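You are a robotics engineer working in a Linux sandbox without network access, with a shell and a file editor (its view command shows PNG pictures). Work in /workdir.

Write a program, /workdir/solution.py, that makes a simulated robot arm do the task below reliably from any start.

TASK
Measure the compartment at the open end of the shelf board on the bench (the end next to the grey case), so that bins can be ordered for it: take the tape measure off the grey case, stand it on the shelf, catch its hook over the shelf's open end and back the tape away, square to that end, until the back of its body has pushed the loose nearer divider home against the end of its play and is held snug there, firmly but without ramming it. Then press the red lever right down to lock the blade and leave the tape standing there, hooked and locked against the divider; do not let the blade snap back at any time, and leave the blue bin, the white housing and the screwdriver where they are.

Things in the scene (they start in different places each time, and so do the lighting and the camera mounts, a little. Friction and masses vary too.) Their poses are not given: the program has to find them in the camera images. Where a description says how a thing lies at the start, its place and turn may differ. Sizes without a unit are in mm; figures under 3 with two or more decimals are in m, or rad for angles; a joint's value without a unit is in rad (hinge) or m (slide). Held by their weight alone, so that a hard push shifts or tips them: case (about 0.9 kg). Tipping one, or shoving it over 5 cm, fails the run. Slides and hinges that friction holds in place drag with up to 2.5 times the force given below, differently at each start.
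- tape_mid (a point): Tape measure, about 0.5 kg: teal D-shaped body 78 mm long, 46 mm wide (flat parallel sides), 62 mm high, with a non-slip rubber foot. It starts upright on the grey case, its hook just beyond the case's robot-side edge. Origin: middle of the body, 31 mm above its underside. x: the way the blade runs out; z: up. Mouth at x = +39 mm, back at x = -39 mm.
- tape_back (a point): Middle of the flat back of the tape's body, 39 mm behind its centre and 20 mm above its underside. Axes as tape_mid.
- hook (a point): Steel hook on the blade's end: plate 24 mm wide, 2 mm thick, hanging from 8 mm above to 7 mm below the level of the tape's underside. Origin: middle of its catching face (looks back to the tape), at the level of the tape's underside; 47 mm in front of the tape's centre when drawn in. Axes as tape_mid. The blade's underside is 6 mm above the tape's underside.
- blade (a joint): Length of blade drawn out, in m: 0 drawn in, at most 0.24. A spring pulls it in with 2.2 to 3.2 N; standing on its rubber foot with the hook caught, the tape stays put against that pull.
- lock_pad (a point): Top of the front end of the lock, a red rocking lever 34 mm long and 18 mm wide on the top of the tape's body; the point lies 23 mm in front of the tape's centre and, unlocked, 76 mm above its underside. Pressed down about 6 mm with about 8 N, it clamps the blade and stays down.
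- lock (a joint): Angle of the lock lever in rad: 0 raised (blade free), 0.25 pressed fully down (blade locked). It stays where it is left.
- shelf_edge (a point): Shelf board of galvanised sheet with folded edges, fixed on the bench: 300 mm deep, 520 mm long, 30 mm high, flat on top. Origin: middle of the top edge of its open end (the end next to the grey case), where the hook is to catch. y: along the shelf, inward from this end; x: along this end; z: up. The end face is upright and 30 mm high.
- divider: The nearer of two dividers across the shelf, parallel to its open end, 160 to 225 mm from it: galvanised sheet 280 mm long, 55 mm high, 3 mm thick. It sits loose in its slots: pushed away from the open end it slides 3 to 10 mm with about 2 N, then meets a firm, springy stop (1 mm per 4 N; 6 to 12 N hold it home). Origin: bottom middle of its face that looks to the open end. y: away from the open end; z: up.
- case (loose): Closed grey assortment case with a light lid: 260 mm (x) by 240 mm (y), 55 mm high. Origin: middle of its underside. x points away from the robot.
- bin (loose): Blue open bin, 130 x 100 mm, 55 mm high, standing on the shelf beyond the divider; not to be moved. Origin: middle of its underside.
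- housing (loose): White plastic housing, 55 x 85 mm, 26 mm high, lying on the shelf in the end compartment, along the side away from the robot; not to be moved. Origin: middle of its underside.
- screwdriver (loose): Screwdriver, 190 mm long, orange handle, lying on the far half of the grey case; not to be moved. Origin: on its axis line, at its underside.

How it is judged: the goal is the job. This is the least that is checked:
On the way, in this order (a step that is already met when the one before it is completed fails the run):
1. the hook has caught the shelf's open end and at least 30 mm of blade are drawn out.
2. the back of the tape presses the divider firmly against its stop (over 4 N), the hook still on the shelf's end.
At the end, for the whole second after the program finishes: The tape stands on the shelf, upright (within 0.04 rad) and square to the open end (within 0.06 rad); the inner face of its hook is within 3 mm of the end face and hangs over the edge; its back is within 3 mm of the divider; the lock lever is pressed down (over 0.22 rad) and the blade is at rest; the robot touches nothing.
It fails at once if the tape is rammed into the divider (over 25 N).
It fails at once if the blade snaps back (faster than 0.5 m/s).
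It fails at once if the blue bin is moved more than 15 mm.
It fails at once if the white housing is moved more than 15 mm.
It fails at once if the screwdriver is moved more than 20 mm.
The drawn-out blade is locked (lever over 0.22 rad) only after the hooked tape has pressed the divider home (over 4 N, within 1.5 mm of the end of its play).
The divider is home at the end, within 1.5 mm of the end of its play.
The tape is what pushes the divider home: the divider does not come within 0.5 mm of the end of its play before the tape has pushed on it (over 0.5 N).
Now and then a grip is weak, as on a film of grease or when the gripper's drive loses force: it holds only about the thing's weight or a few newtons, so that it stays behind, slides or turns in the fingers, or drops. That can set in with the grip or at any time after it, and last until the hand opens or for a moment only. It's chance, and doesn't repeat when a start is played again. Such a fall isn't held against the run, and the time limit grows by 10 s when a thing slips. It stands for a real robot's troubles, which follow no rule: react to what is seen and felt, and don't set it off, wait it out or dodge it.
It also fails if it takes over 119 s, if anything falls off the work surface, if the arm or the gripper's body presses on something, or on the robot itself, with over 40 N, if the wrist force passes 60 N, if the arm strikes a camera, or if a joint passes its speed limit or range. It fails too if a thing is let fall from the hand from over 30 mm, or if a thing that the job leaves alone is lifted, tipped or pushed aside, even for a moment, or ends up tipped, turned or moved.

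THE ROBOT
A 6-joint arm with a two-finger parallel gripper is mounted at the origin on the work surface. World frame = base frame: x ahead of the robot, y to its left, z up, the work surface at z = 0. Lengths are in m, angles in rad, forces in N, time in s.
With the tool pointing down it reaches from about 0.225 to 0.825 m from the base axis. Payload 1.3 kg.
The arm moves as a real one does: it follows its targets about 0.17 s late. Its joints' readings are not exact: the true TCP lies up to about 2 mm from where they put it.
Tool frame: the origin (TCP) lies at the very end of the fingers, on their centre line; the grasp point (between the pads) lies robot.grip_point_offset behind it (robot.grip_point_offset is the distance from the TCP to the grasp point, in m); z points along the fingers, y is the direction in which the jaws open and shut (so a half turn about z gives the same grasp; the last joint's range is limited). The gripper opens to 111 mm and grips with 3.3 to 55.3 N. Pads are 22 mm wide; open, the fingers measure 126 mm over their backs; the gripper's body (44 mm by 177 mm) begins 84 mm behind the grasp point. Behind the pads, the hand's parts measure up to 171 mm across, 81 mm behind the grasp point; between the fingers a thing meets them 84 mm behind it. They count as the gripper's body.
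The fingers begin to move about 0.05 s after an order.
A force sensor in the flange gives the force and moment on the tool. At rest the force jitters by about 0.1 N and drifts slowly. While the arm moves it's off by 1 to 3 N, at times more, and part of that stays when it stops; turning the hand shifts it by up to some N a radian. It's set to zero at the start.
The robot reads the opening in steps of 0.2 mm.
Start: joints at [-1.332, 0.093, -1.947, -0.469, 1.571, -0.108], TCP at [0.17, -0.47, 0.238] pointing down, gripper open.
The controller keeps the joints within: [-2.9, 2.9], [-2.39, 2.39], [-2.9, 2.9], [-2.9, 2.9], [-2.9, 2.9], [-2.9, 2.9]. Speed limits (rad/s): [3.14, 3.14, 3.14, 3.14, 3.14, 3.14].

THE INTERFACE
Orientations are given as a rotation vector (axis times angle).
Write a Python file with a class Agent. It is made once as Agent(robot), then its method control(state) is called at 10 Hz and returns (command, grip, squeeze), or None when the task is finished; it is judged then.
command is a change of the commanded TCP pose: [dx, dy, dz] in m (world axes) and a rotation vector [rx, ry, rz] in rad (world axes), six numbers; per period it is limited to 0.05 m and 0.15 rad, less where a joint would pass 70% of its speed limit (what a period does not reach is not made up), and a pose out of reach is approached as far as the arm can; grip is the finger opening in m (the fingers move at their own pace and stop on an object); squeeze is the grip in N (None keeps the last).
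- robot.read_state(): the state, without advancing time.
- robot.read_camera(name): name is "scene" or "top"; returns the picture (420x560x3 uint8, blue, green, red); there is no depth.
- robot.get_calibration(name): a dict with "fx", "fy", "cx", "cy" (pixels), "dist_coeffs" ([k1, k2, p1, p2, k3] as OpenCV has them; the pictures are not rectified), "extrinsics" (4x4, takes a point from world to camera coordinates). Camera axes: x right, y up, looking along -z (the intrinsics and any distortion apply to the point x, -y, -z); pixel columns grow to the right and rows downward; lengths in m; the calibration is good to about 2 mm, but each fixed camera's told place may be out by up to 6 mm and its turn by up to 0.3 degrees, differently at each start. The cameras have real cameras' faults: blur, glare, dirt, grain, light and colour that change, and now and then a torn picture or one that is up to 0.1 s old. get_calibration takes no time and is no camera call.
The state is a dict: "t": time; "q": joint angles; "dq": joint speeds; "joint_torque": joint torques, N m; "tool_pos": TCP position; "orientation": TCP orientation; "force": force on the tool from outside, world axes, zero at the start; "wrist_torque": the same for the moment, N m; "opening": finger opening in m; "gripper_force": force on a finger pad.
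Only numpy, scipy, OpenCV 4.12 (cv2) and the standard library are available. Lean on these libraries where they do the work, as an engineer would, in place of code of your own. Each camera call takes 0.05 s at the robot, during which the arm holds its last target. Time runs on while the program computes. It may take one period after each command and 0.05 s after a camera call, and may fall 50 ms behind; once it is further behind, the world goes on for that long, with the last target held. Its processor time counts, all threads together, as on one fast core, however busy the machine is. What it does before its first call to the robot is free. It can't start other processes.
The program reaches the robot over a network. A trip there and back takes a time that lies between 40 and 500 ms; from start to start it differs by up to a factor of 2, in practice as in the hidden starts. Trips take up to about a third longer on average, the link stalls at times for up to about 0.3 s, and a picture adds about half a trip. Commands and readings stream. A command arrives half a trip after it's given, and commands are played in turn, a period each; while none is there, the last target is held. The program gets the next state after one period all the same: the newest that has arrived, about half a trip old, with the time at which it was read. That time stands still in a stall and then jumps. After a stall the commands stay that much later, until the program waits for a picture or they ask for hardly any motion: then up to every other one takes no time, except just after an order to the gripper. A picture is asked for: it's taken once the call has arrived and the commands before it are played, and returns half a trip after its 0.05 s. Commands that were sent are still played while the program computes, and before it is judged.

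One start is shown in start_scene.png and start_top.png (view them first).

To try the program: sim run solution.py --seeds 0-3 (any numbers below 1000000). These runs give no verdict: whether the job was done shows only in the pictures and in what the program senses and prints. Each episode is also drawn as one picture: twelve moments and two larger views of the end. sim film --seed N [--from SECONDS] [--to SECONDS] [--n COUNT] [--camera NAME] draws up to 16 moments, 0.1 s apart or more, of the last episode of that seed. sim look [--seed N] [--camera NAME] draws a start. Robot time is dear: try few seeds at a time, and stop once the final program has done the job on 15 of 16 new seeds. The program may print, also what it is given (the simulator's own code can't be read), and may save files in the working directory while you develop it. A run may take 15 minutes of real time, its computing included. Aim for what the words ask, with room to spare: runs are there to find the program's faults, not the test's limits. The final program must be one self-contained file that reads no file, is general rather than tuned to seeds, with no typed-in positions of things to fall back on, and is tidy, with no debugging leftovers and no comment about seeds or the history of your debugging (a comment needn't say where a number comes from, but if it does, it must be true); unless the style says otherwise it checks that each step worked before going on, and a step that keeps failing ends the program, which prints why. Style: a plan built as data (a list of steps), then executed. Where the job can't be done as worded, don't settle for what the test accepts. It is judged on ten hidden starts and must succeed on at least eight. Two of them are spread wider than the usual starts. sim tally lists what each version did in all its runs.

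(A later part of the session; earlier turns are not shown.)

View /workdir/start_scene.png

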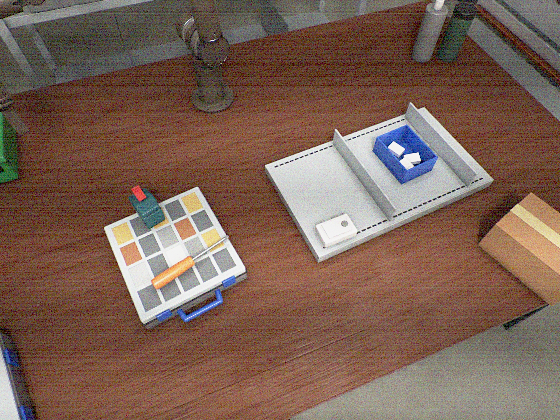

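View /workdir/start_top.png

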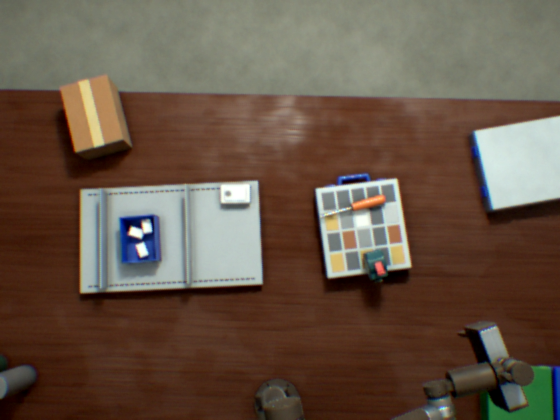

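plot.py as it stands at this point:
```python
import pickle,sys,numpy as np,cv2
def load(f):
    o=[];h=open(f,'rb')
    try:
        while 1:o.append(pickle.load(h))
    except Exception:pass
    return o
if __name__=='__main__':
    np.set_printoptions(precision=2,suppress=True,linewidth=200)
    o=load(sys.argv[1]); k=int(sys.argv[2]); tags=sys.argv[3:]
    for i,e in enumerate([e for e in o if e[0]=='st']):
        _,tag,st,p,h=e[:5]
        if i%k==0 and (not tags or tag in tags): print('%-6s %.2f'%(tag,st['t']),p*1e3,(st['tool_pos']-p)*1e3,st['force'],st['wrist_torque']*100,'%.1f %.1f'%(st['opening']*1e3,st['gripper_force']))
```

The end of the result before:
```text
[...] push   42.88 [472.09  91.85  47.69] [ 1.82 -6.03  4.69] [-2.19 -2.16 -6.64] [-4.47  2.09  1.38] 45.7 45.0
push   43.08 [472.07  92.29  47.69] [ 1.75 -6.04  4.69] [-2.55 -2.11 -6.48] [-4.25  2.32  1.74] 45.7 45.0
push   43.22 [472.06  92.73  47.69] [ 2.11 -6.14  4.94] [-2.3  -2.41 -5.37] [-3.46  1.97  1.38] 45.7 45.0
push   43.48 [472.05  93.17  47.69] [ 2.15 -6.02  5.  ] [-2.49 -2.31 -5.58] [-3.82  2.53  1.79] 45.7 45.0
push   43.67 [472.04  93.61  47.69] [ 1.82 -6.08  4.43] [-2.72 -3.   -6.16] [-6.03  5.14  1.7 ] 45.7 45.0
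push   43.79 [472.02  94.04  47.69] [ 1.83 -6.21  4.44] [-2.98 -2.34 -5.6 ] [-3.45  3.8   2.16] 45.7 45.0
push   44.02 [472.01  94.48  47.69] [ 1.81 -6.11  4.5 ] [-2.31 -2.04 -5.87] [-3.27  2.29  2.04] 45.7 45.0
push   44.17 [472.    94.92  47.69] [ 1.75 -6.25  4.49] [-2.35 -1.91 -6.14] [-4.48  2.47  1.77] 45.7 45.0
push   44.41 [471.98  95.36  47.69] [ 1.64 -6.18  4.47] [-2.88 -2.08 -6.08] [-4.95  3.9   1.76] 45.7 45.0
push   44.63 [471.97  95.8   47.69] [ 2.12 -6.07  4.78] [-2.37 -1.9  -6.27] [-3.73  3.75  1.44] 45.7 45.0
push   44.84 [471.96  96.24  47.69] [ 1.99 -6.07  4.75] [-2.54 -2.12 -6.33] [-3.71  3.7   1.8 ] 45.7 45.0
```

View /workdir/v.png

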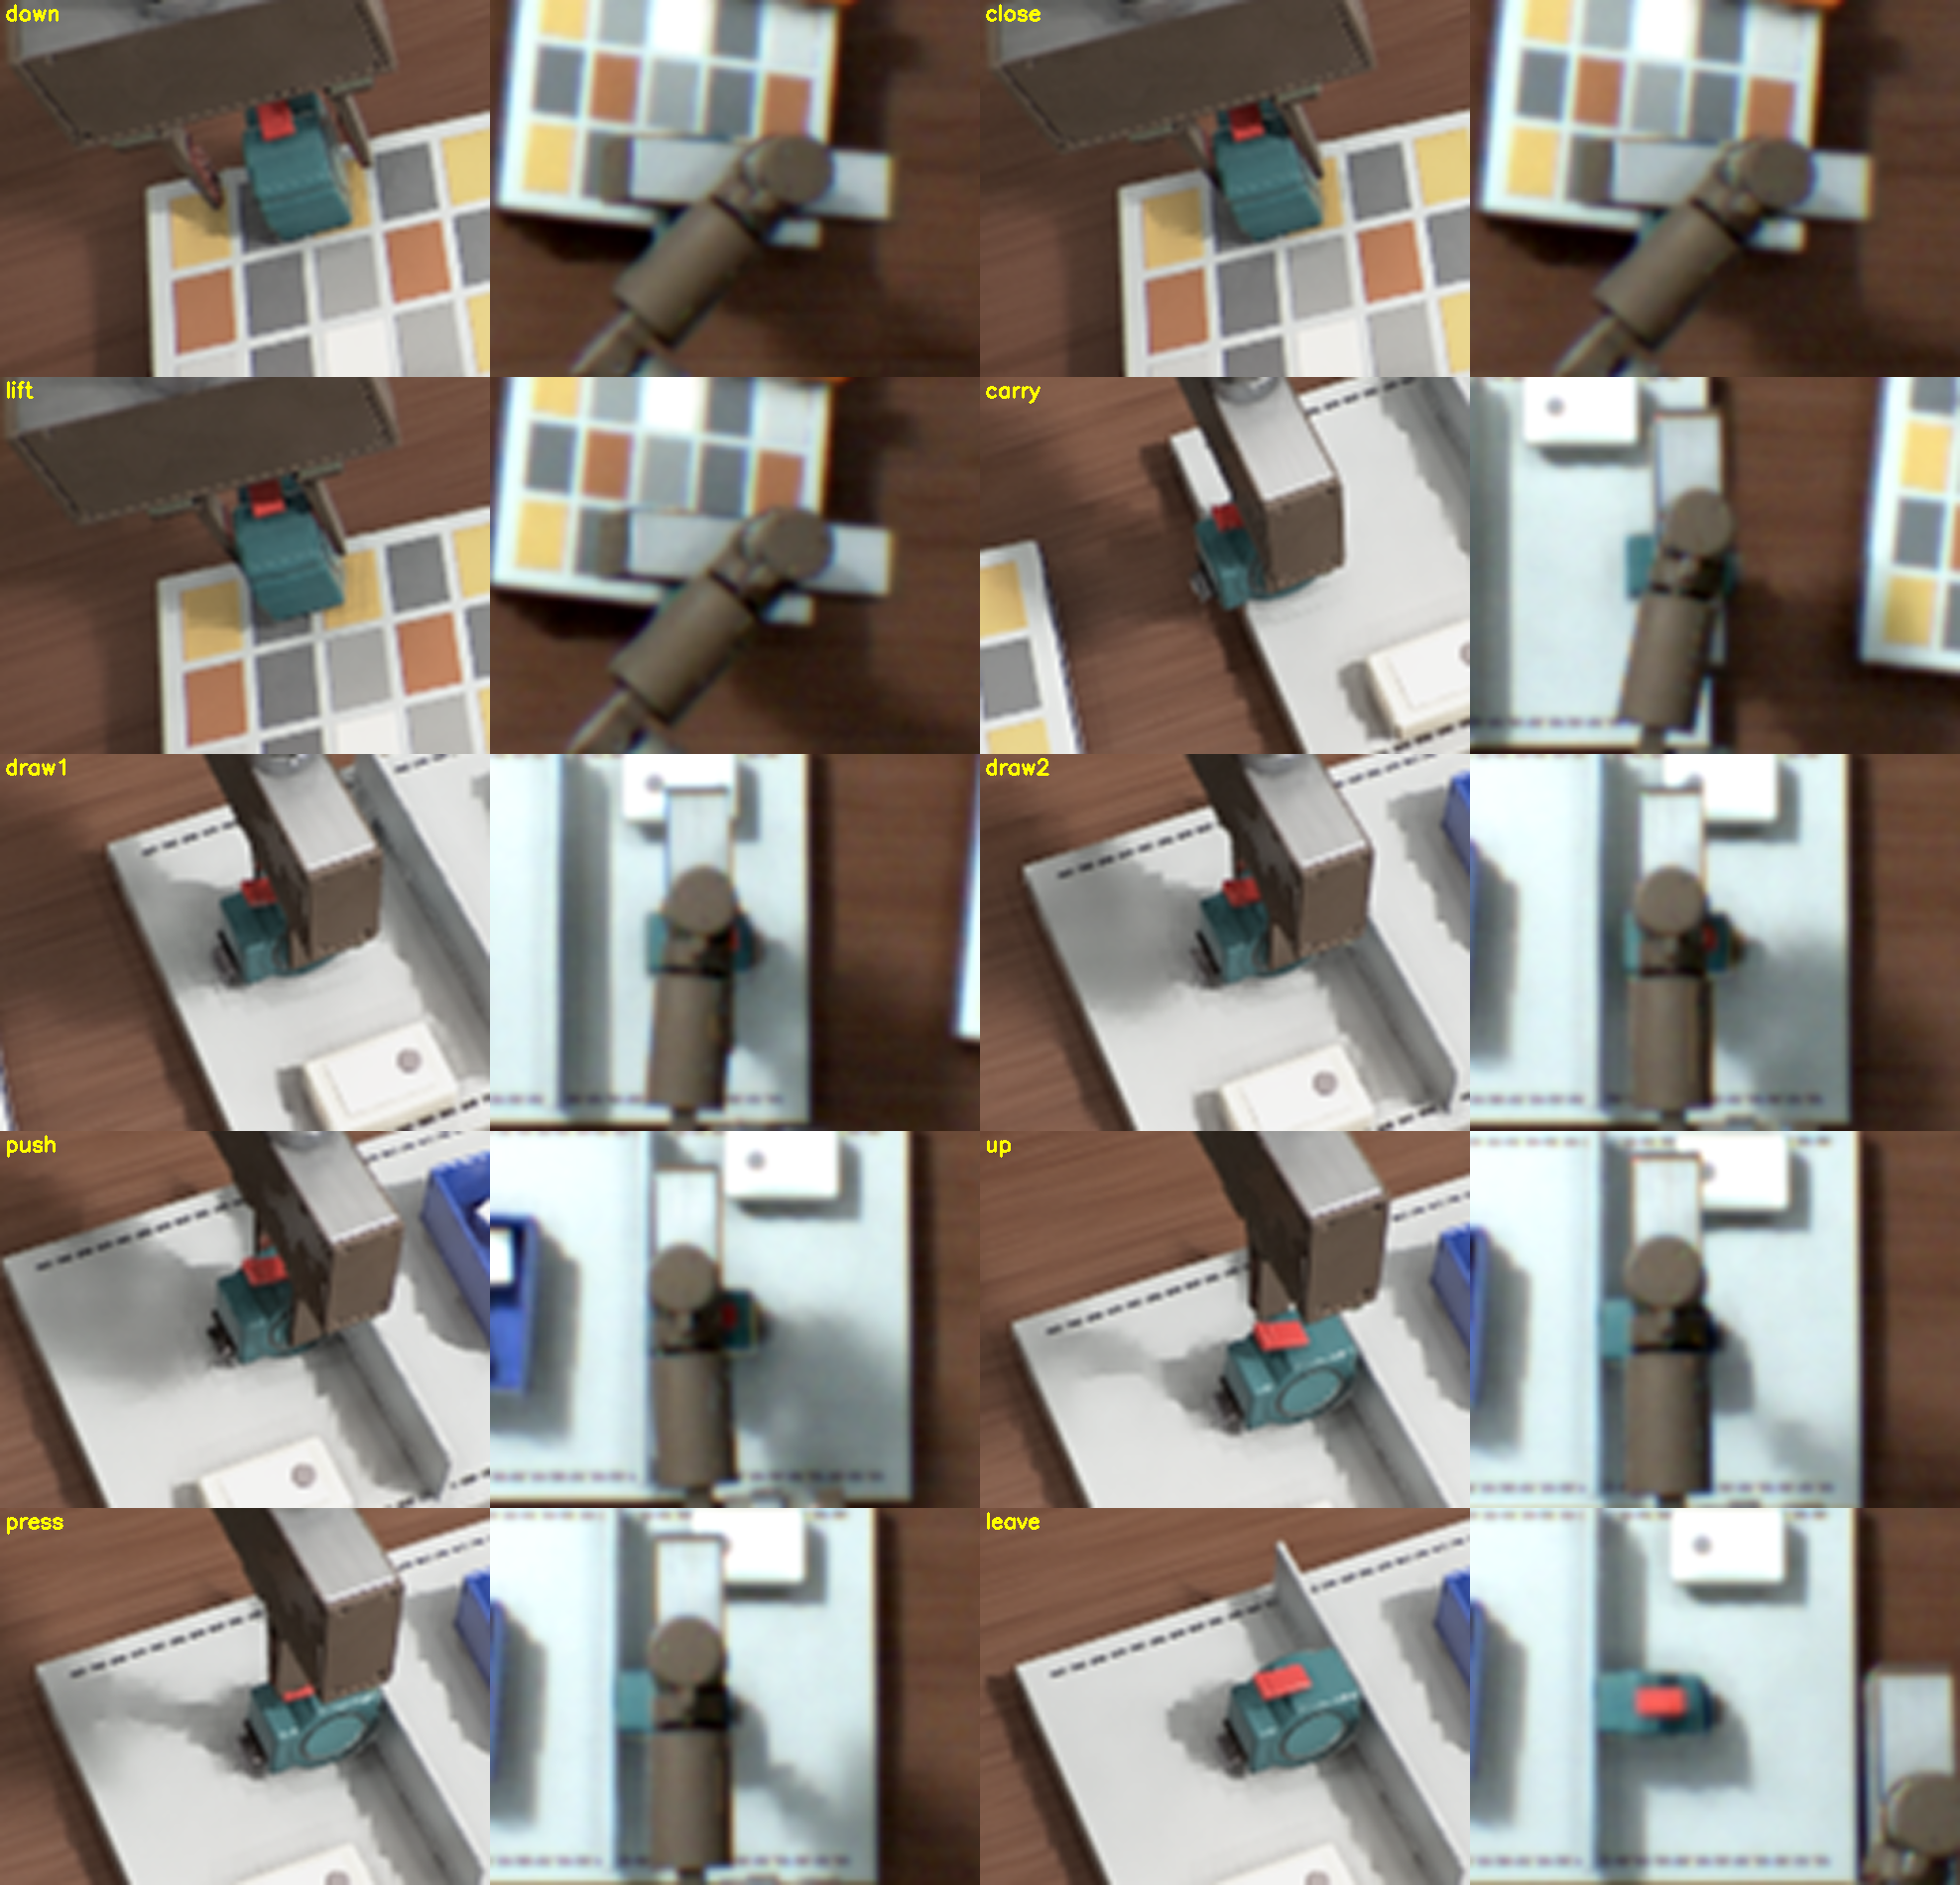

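```bash
cd /workdir; python3 - <<'E'
from plot import load
import numpy as np
from scipy.spatial.transform import Rotation as R
np.set_printoptions(precision=1,suppress=True,linewidth=200)
o=[e for e in load('log/e1860.pkl') if e[0]=='st']
for i,(_,tag,st,p,h) in enumerate(o):
    if i==0 or i==len(o)-1 or o[i+1][1]!=tag or (tag in('push','lift','hover') and i%5==0):
        d=R.from_rotvec([0,0,h])*R.from_rotvec([np.pi,0,0])
        print(tag,'%.1f'%st['t'],(R.from_rotvec(st['orientation'])*d.inv()).as_rotvec()*1e3,(st['tool_pos']-p)*1e3,st['q']*1e3,st['dq']*1e3,st['wrist_torque']*100)
E
```

```text
above 0.0 [ 15.6   6.1 -12.6] [-2.8 -1.7  0.8] [-1332.2    92.8 -1954.1  -459.5  1568.6  -107.6] [-1.4 -0.2 -0.4 -0.7 -0.6 -0.3] [-0.4  0.1  0.3]
above 4.9 [ -2.1 -14.9   0.2] [ 1.1 -4.5  4.7] [ -740.2   263.9 -2012.8  -718.4  1579.3  -673. ] [  0.7   8.8   6.5  -2.9 -50.9  -4.5] [1.6 3.8 0.3]
down 7.1 [ -1.  -17.    0.4] [ 1.9 -4.6  4.8] [ -740.3   451.5 -2109.  -1002.9  1581.6  -673.3] [-0.1  0.3 -0.7 -0.5  0.2 -0.2] [ 0.9  4.1 -0.9]
close 10.3 [ 15.3 -27.8  11.7] [4.9 1.  3.9] [ -736.7   451.6 -2111.3 -1002.3  1600.8  -681. ] [-8.  -2.1 -0.5  0.1 19.2  1.8] [44.5  1.5  2.3]
lift 10.4 [ 15.4 -27.9  11.6] [4.9 1.  2.9] [ -736.8   451.6 -2111.3 -1002.2  1601.   -681. ] [  5.4   0.6   0.   -0.9 -12.3   0.8] [48.7  1.5  1.7]
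lift 12.3 [ 13.5 -26.8  11.5] [  4.7   0.5 -12. ] [ -736.9   451.7 -2111.1 -1002.6  1598.9  -681. ] [-0.1 -0.6 -0.8  0.6 -0.7 -0.3] [19.9 -7.3  2. ]
lift 12.8 [ 4.2  7.7 -1.5] [ -4.5  -1.4 -10.3] [ -738.6   438.2 -2111.5  -970.3  1568.7  -669.7] [  -6.9  -98.7   34.4  102.9 -120.4   -6.4] [ 9.3 11.8  0.6]
lift 13.3 [ -2.4 -13.4  -2.6] [ 0.2 -5.8  4.2] [ -742.7   414.8 -2097.1  -952.7  1578.1  -672.8] [ 2.1 -2.6  3.2  0.9 16.1 -2.7] [1.4 5.2 0.3]
lift 13.5 [ -1.3 -15.4  -2.3] [ 0.7 -5.6  4.5] [ -742.8   414.6 -2096.7  -952.7  1580.2  -673.1] [ 0.  -1.1  0.9  0.3  8.2 -1. ] [3.1 4.5 0.4]
carry 19.0 [16.5  0.6  0.4] [ 1.9 -4.7  4.8] [ -184.8   427.9 -2261.7 -1115.2  1587.  -1785.5] [ 1.   0.6 -0.2  0.4 -0.7  0.3] [-4.1  3.2  1.7]
touch 26.0 [15.1 -1.2  0.6] [ 2.1 -4.2  5.7] [ -183.3   445.4 -2266.7 -1139.8  1585.9 -1784.2] [ 0.5 -0.3  0.4 -0.1  1.5 -1.7] [ 12.8 144.7   3.3]
hover 26.1 [15.1 -1.2  0.6] [ 2.1 -4.2  4.6] [ -183.3   445.4 -2266.7 -1139.8  1585.9 -1784.2] [-0.  -0.1  0.2 -0.6  0.1  0.3] [ 12.7 144.8   3.2]
hover 26.6 [15.1 -1.2  0.6] [ 2.1 -4.2 -1.9] [ -183.3   445.4 -2266.7 -1139.8  1585.9 -1784.2] [ 0.1  0.7  0.4  0.5  0.1 -0.4] [ 12.7 145.2   3.6]
hover 27.1 [19.6 13.9  3. ] [-2.  -3.6 -1.3] [ -184.4   435.8 -2266.9 -1114.6  1587.5 -1787.8] [ -0.  -35.7  -1.   35.9   4.9   1.6] [-2.7  5.8  1.3]
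hover 27.6 [17.2  1.7  0.8] [ 1.5 -4.3  4.3] [ -184.5   426.3 -2262.2 -1112.9  1587.4 -1785.6] [-1.2 -3.1  4.5 -0.8 -3.1  2.1] [-4.9  3.9  1.6]
draw1 31.3 [16.8  0.7  0.5] [ 1.8 -4.4  4.8] [  -59.5   423.2 -2268.9 -1119.7  1587.5 -1660.2] [ 0.2 -0.4 -0.8  1.5  1.2 -0.3] [-15.    1.9   1.4]
draw2 35.5 [16.1  0.3  0.5] [ 2.  -4.6  4.8] [   35.1   428.8 -2259.  -1117.3  1586.9 -1565.6] [ 0.5  0.1 -0.5  0.6  1.3 -0.7] [-9.6 -0.9  2.4]
push 37.3 [16.7  0.5  0.3] [ 2.1 -5.7  4.8] [   34.9   428.8 -2258.9 -1117.   1587.5 -1565.6] [-0.7 -0.2  0.1 -0.1 -0.3 -0. ] [-12.9   0.    3.1]
push 37.9 [16.4  0.6  0.6] [ 1.9 -5.9  4.8] [   36.9   428.8 -2259.  -1117.   1587.3 -1563.9] [ 4.3 -0.2 -0.7  0.7  1.4  4.8] [-16.8   2.1   1.4]
push 38.4 [18.1  1.4  1.3] [ 1.7 -5.5  4.5] [   39.4   429.5 -2258.9 -1116.9  1588.9 -1562.1] [12.6  6.2 -1.2 -3.4 -1.7  5. ] [-8.1 -7.8  3.9]
push 38.9 [17.4  1.6  0.3] [ 1.7 -5.8  4.4] [   41.2   429.8 -2258.4 -1116.5  1588.3 -1559.4] [ 5.6  0.1  0.2 -0.4  3.   4.6] [-14.7   2.2   1.3]
push 39.4 [17.4  1.5  0.7] [ 1.7 -5.8  4.5] [   43.7   429.9 -2257.9 -1116.3  1588.2 -1557.2] [ 4.1 -0.2  0.4  2.   0.7  4.1] [-5.3  2.   1.4]
push 39.8 [16.9  1.   0.6] [ 1.9 -6.   4.6] [   45.8   429.9 -2257.4 -1116.3  1587.7 -1555. ] [ 4.5 -0.5  0.1  1.4  0.6  5.4] [-3.4  2.5  1.6]
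push 40.4 [16.8  1.2  0.5] [ 1.8 -6.   4.6] [   48.1   429.9 -2257.1 -1115.8  1587.6 -1552.7] [ 4.8  0.7  0.1  2.1 -0.9  4.2] [-4.7  2.4  1.7]
push 40.9 [16.5  0.3  0.5] [ 2.1 -6.1  4.9] [   50.4   429.9 -2256.1 -1115.8  1587.3 -1550.4] [ 7.4 -0.8  1.3 -0.  -1.6  6.8] [-4.4  3.9  2.4]
push 41.2 [16.6  0.2  0.5] [ 2.  -6.2  5. ] [   52.4   429.9 -2256.1 -1115.8  1587.4 -1548.4] [ 4.7 -0.1  0.2  0.3  0.9  4.9] [-4.9  3.3  1.4]
push 41.9 [16.5  1.3  0.5] [ 1.7 -6.   4.4] [   55.1   431.  -2256.1 -1115.8  1587.3 -1545.7] [ 4.1 -1.3  0.1  0.5 -0.9  3.7] [-4.7  3.4  1. ]
push 42.4 [16.6  0.9  0.5] [ 2.  -6.   4.7] [   57.3   431.  -2255.  -1115.3  1587.4 -1543.5] [ 4.   0.   1.7 -3.5  0.8  3.4] [-4.5  3.5  1.7]
push 42.9 [16.6  0.9  0.5] [ 1.8 -6.   4.7] [   59.6   431.  -2255.  -1115.3  1587.4 -1541.2] [ 4.8  0.3  0.7 -3.1 -0.4  5.5] [-4.5  2.1  1.4]
push 43.3 [16.7 -0.4  0.5] [ 2.3 -6.2  5.1] [   61.5   431.  -2253.8 -1115.4  1587.5 -1539.3] [ 3.6  1.1 -0.2  0.8 -1.1  4.4] [-3.4  1.8  2. ]
push 43.8 [16.6  1.4  0.5] [ 1.8 -6.2  4.4] [   63.8   432.1 -2253.8 -1114.7  1587.4 -1537. ] [ 5.1  0.6 -1.9  2.  -3.1  1.4] [-3.4  3.8  2.2]
push 44.4 [16.7  1.4  0.5] [ 1.7 -6.1  4.5] [   66.4   432.  -2253.8 -1114.8  1587.6 -1534.4] [ 4.4  0.5 -1.3  0.7  2.6  5. ] [-3.8  2.8  1.5]
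push 44.8 [16.7  0.7  0.5] [ 2.  -6.1  4.7] [   68.7   432.  -2252.7 -1114.3  1587.5 -1532.1] [ 5.   0.6 -0.5  1.7 -2.4  4.9] [-3.7  3.7  1.8]
push 45.3 [16.7  0.8  0.5] [ 1.8 -6.1  4.7] [   70.9   432.  -2252.7 -1114.3  1587.5 -1529.9] [ 5.2  0.3 -0.7  1.  -0.6  5.5] [-4.4  3.3  1.4]
push 45.8 [16.5  1.5  0.4] [ 1.9 -6.2  4.5] [   73.1   433.1 -2251.5 -1113.6  1587.3 -1527.5] [ 3.1  4.4  0.5 -4.2  4.  -0.4] [-6.1  4.2  1.5]
push 46.3 [14.8  1.1 -0.9] [ 1.9 -6.9  4.5] [   74.7   433.1 -2251.5 -1113.8  1585.6 -1524.7] [ 2.3  0.   0.2 -1.3 -2.3 12.5] [-25.    6.4   1.4]
push 46.9 [15.1  1.1 -4.1] [ 1.8 -6.7  4.6] [   77.4   433.1 -2251.1 -1113.5  1585.9 -1518.8] [7.6 1.5 1.1 0.7 4.9 6.4] [-50.   13.8   0.2]
push 47.4 [17.3  1.  -1.6] [ 1.8 -5.8  4.7] [   80.4   433.3 -2250.3 -1113.2  1588.1 -1518.3] [ 4.7  0.4  0.3 -4.5  8.5 -5.5] [-45.2   7.7  -1.2]
push 47.8 [17.4  0.3  1.1] [ 2.1 -5.9  4.8] [   82.4   433.5 -2249.7 -1113.5  1588.2 -1519. ] [ 3.5  2.5  1.4 -3.3 -2.6  5.7] [-45.2  25.4   0.3]
push 48.4 [16.9  0.4  0.5] [ 2.1 -6.   4.8] [   84.7   433.9 -2248.9 -1113.1  1587.6 -1516. ] [ 5.1 -0.1  1.   0.7 -0.2  6. ] [-48.   12.6   0.2]
push 48.9 [16.7  0.4  0.4] [ 2.1 -6.1  4.8] [   87.    434.2 -2248.4 -1112.9  1587.5 -1513.6] [4.3 0.3 1.5 0.8 0.7 4.7] [-46.5   6.2  -0.4]
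push 49.3 [16.7  0.4  0.4] [ 2.1 -6.2  4.8] [   89.    434.4 -2247.9 -1112.6  1587.5 -1511.6] [ 5.8  1.2  0.7 -0.3  0.5  4.5] [-47.1   0.7  -2. ]
push 49.8 [16.7  0.4  0.4] [ 2.1 -6.1  4.8] [   91.4   434.7 -2247.3 -1112.4  1587.4 -1509.2] [ 4.  -0.3  1.4  0.   0.3  3.8] [-47.4  -5.9  -3.8]
push 50.4 [15.9  0.3  0.3] [ 2.1 -6.3  4.8] [   93.6   434.9 -2246.8 -1112.1  1586.7 -1506.9] [ 3.7  0.4  0.7  1.8 -6.   2. ] [-53.5  -5.1  -3. ]
push 50.9 [13.9  0.3 -0.1] [ 2.1 -7.   4.8] [   95.6   435.2 -2246.3 -1111.8  1584.7 -1504.6] [ 5.5  0.8  1.1  1.9 -8.7  5.1] [-70.5  -0.4  -2.8]
push 51.4 [16.5  0.2  0.1] [ 2.1 -5.   4.9] [   98.3   435.4 -2245.7 -1111.8  1587.3 -1502. ] [  7.5  -0.7   2.4   2.7 -11.8   1. ] [-77.    8.4  -4.5]
push 51.9 [16.7  0.3  0.4] [ 2.1 -4.4  4.8] [   99.5   435.6 -2245.3 -1111.5  1587.4 -1501.2] [-0.3 -0.3 -0.5  0.2 -0.8 -0.1] [-78.4   8.6  -6.3]
push 52.0 [16.7  0.3  0.4] [ 2.1 -4.4  4.8] [   99.5   435.7 -2245.3 -1111.5  1587.4 -1501.1] [-0.5  0.7  0.7  1.6 -0.3 -0.7] [-78.5   8.6  -6.1]
set 54.8 [19.5  0.5 -0.1] [ 2.2 -3.5  5.1] [  100.1   438.8 -2245.1 -1114.7  1590.3 -1500.1] [ 1.1  1.  -0.3 -4.1 -3.2  1.4] [-57.   59.2 -11.9]
open 56.1 [16.9  1.6 19. ] [ 1.6 -3.5  4.1] [  101.4   440.5 -2246.2 -1116.   1587.8 -1517.9] [-3.5  0.1 -1.1 -0.5  0.6 -0.4] [-4.1  2.6  1.7]
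up 59.2 [16.7  1.1  0.2] [ 1.9 -4.6  4.7] [   49.2   219.6 -2171.9  -820.4  1587.5 -1551.3] [ 0.8  0.2 -0.4 -0.9  3.7 -0.2] [-2.4  2.4  1.5]
near 62.0 [16.9  0.6  0.2] [ 1.9 -4.5  4.8] [   49.2   252.7 -2191.2  -873.4  1587.7 -1551.3] [-0.2  2.2  0.1 -1.5  0.3  0.3] [-2.7  2.5  1.3]
press 72.0 [13.4 -3.  -3.9] [ 3.2 -7.3  5.9] [   45.1   294.4 -2211.1  -938.4  1584.  -1551.3] [ 0.3 -0.5  0.5 -0.5  0.4  0.4] [-34.3  42.8   2.6]
leave 76.2 [15.7  0.5 -0.8] [ 2.1 -3.5  3.8] [ -330.3  -227.  -2190.5  -387.1  1585.5 -1929.7] [-38.7 -21.7   8.7  51.   19.6 -50.2] [-1.6  2.7  0.8]
```

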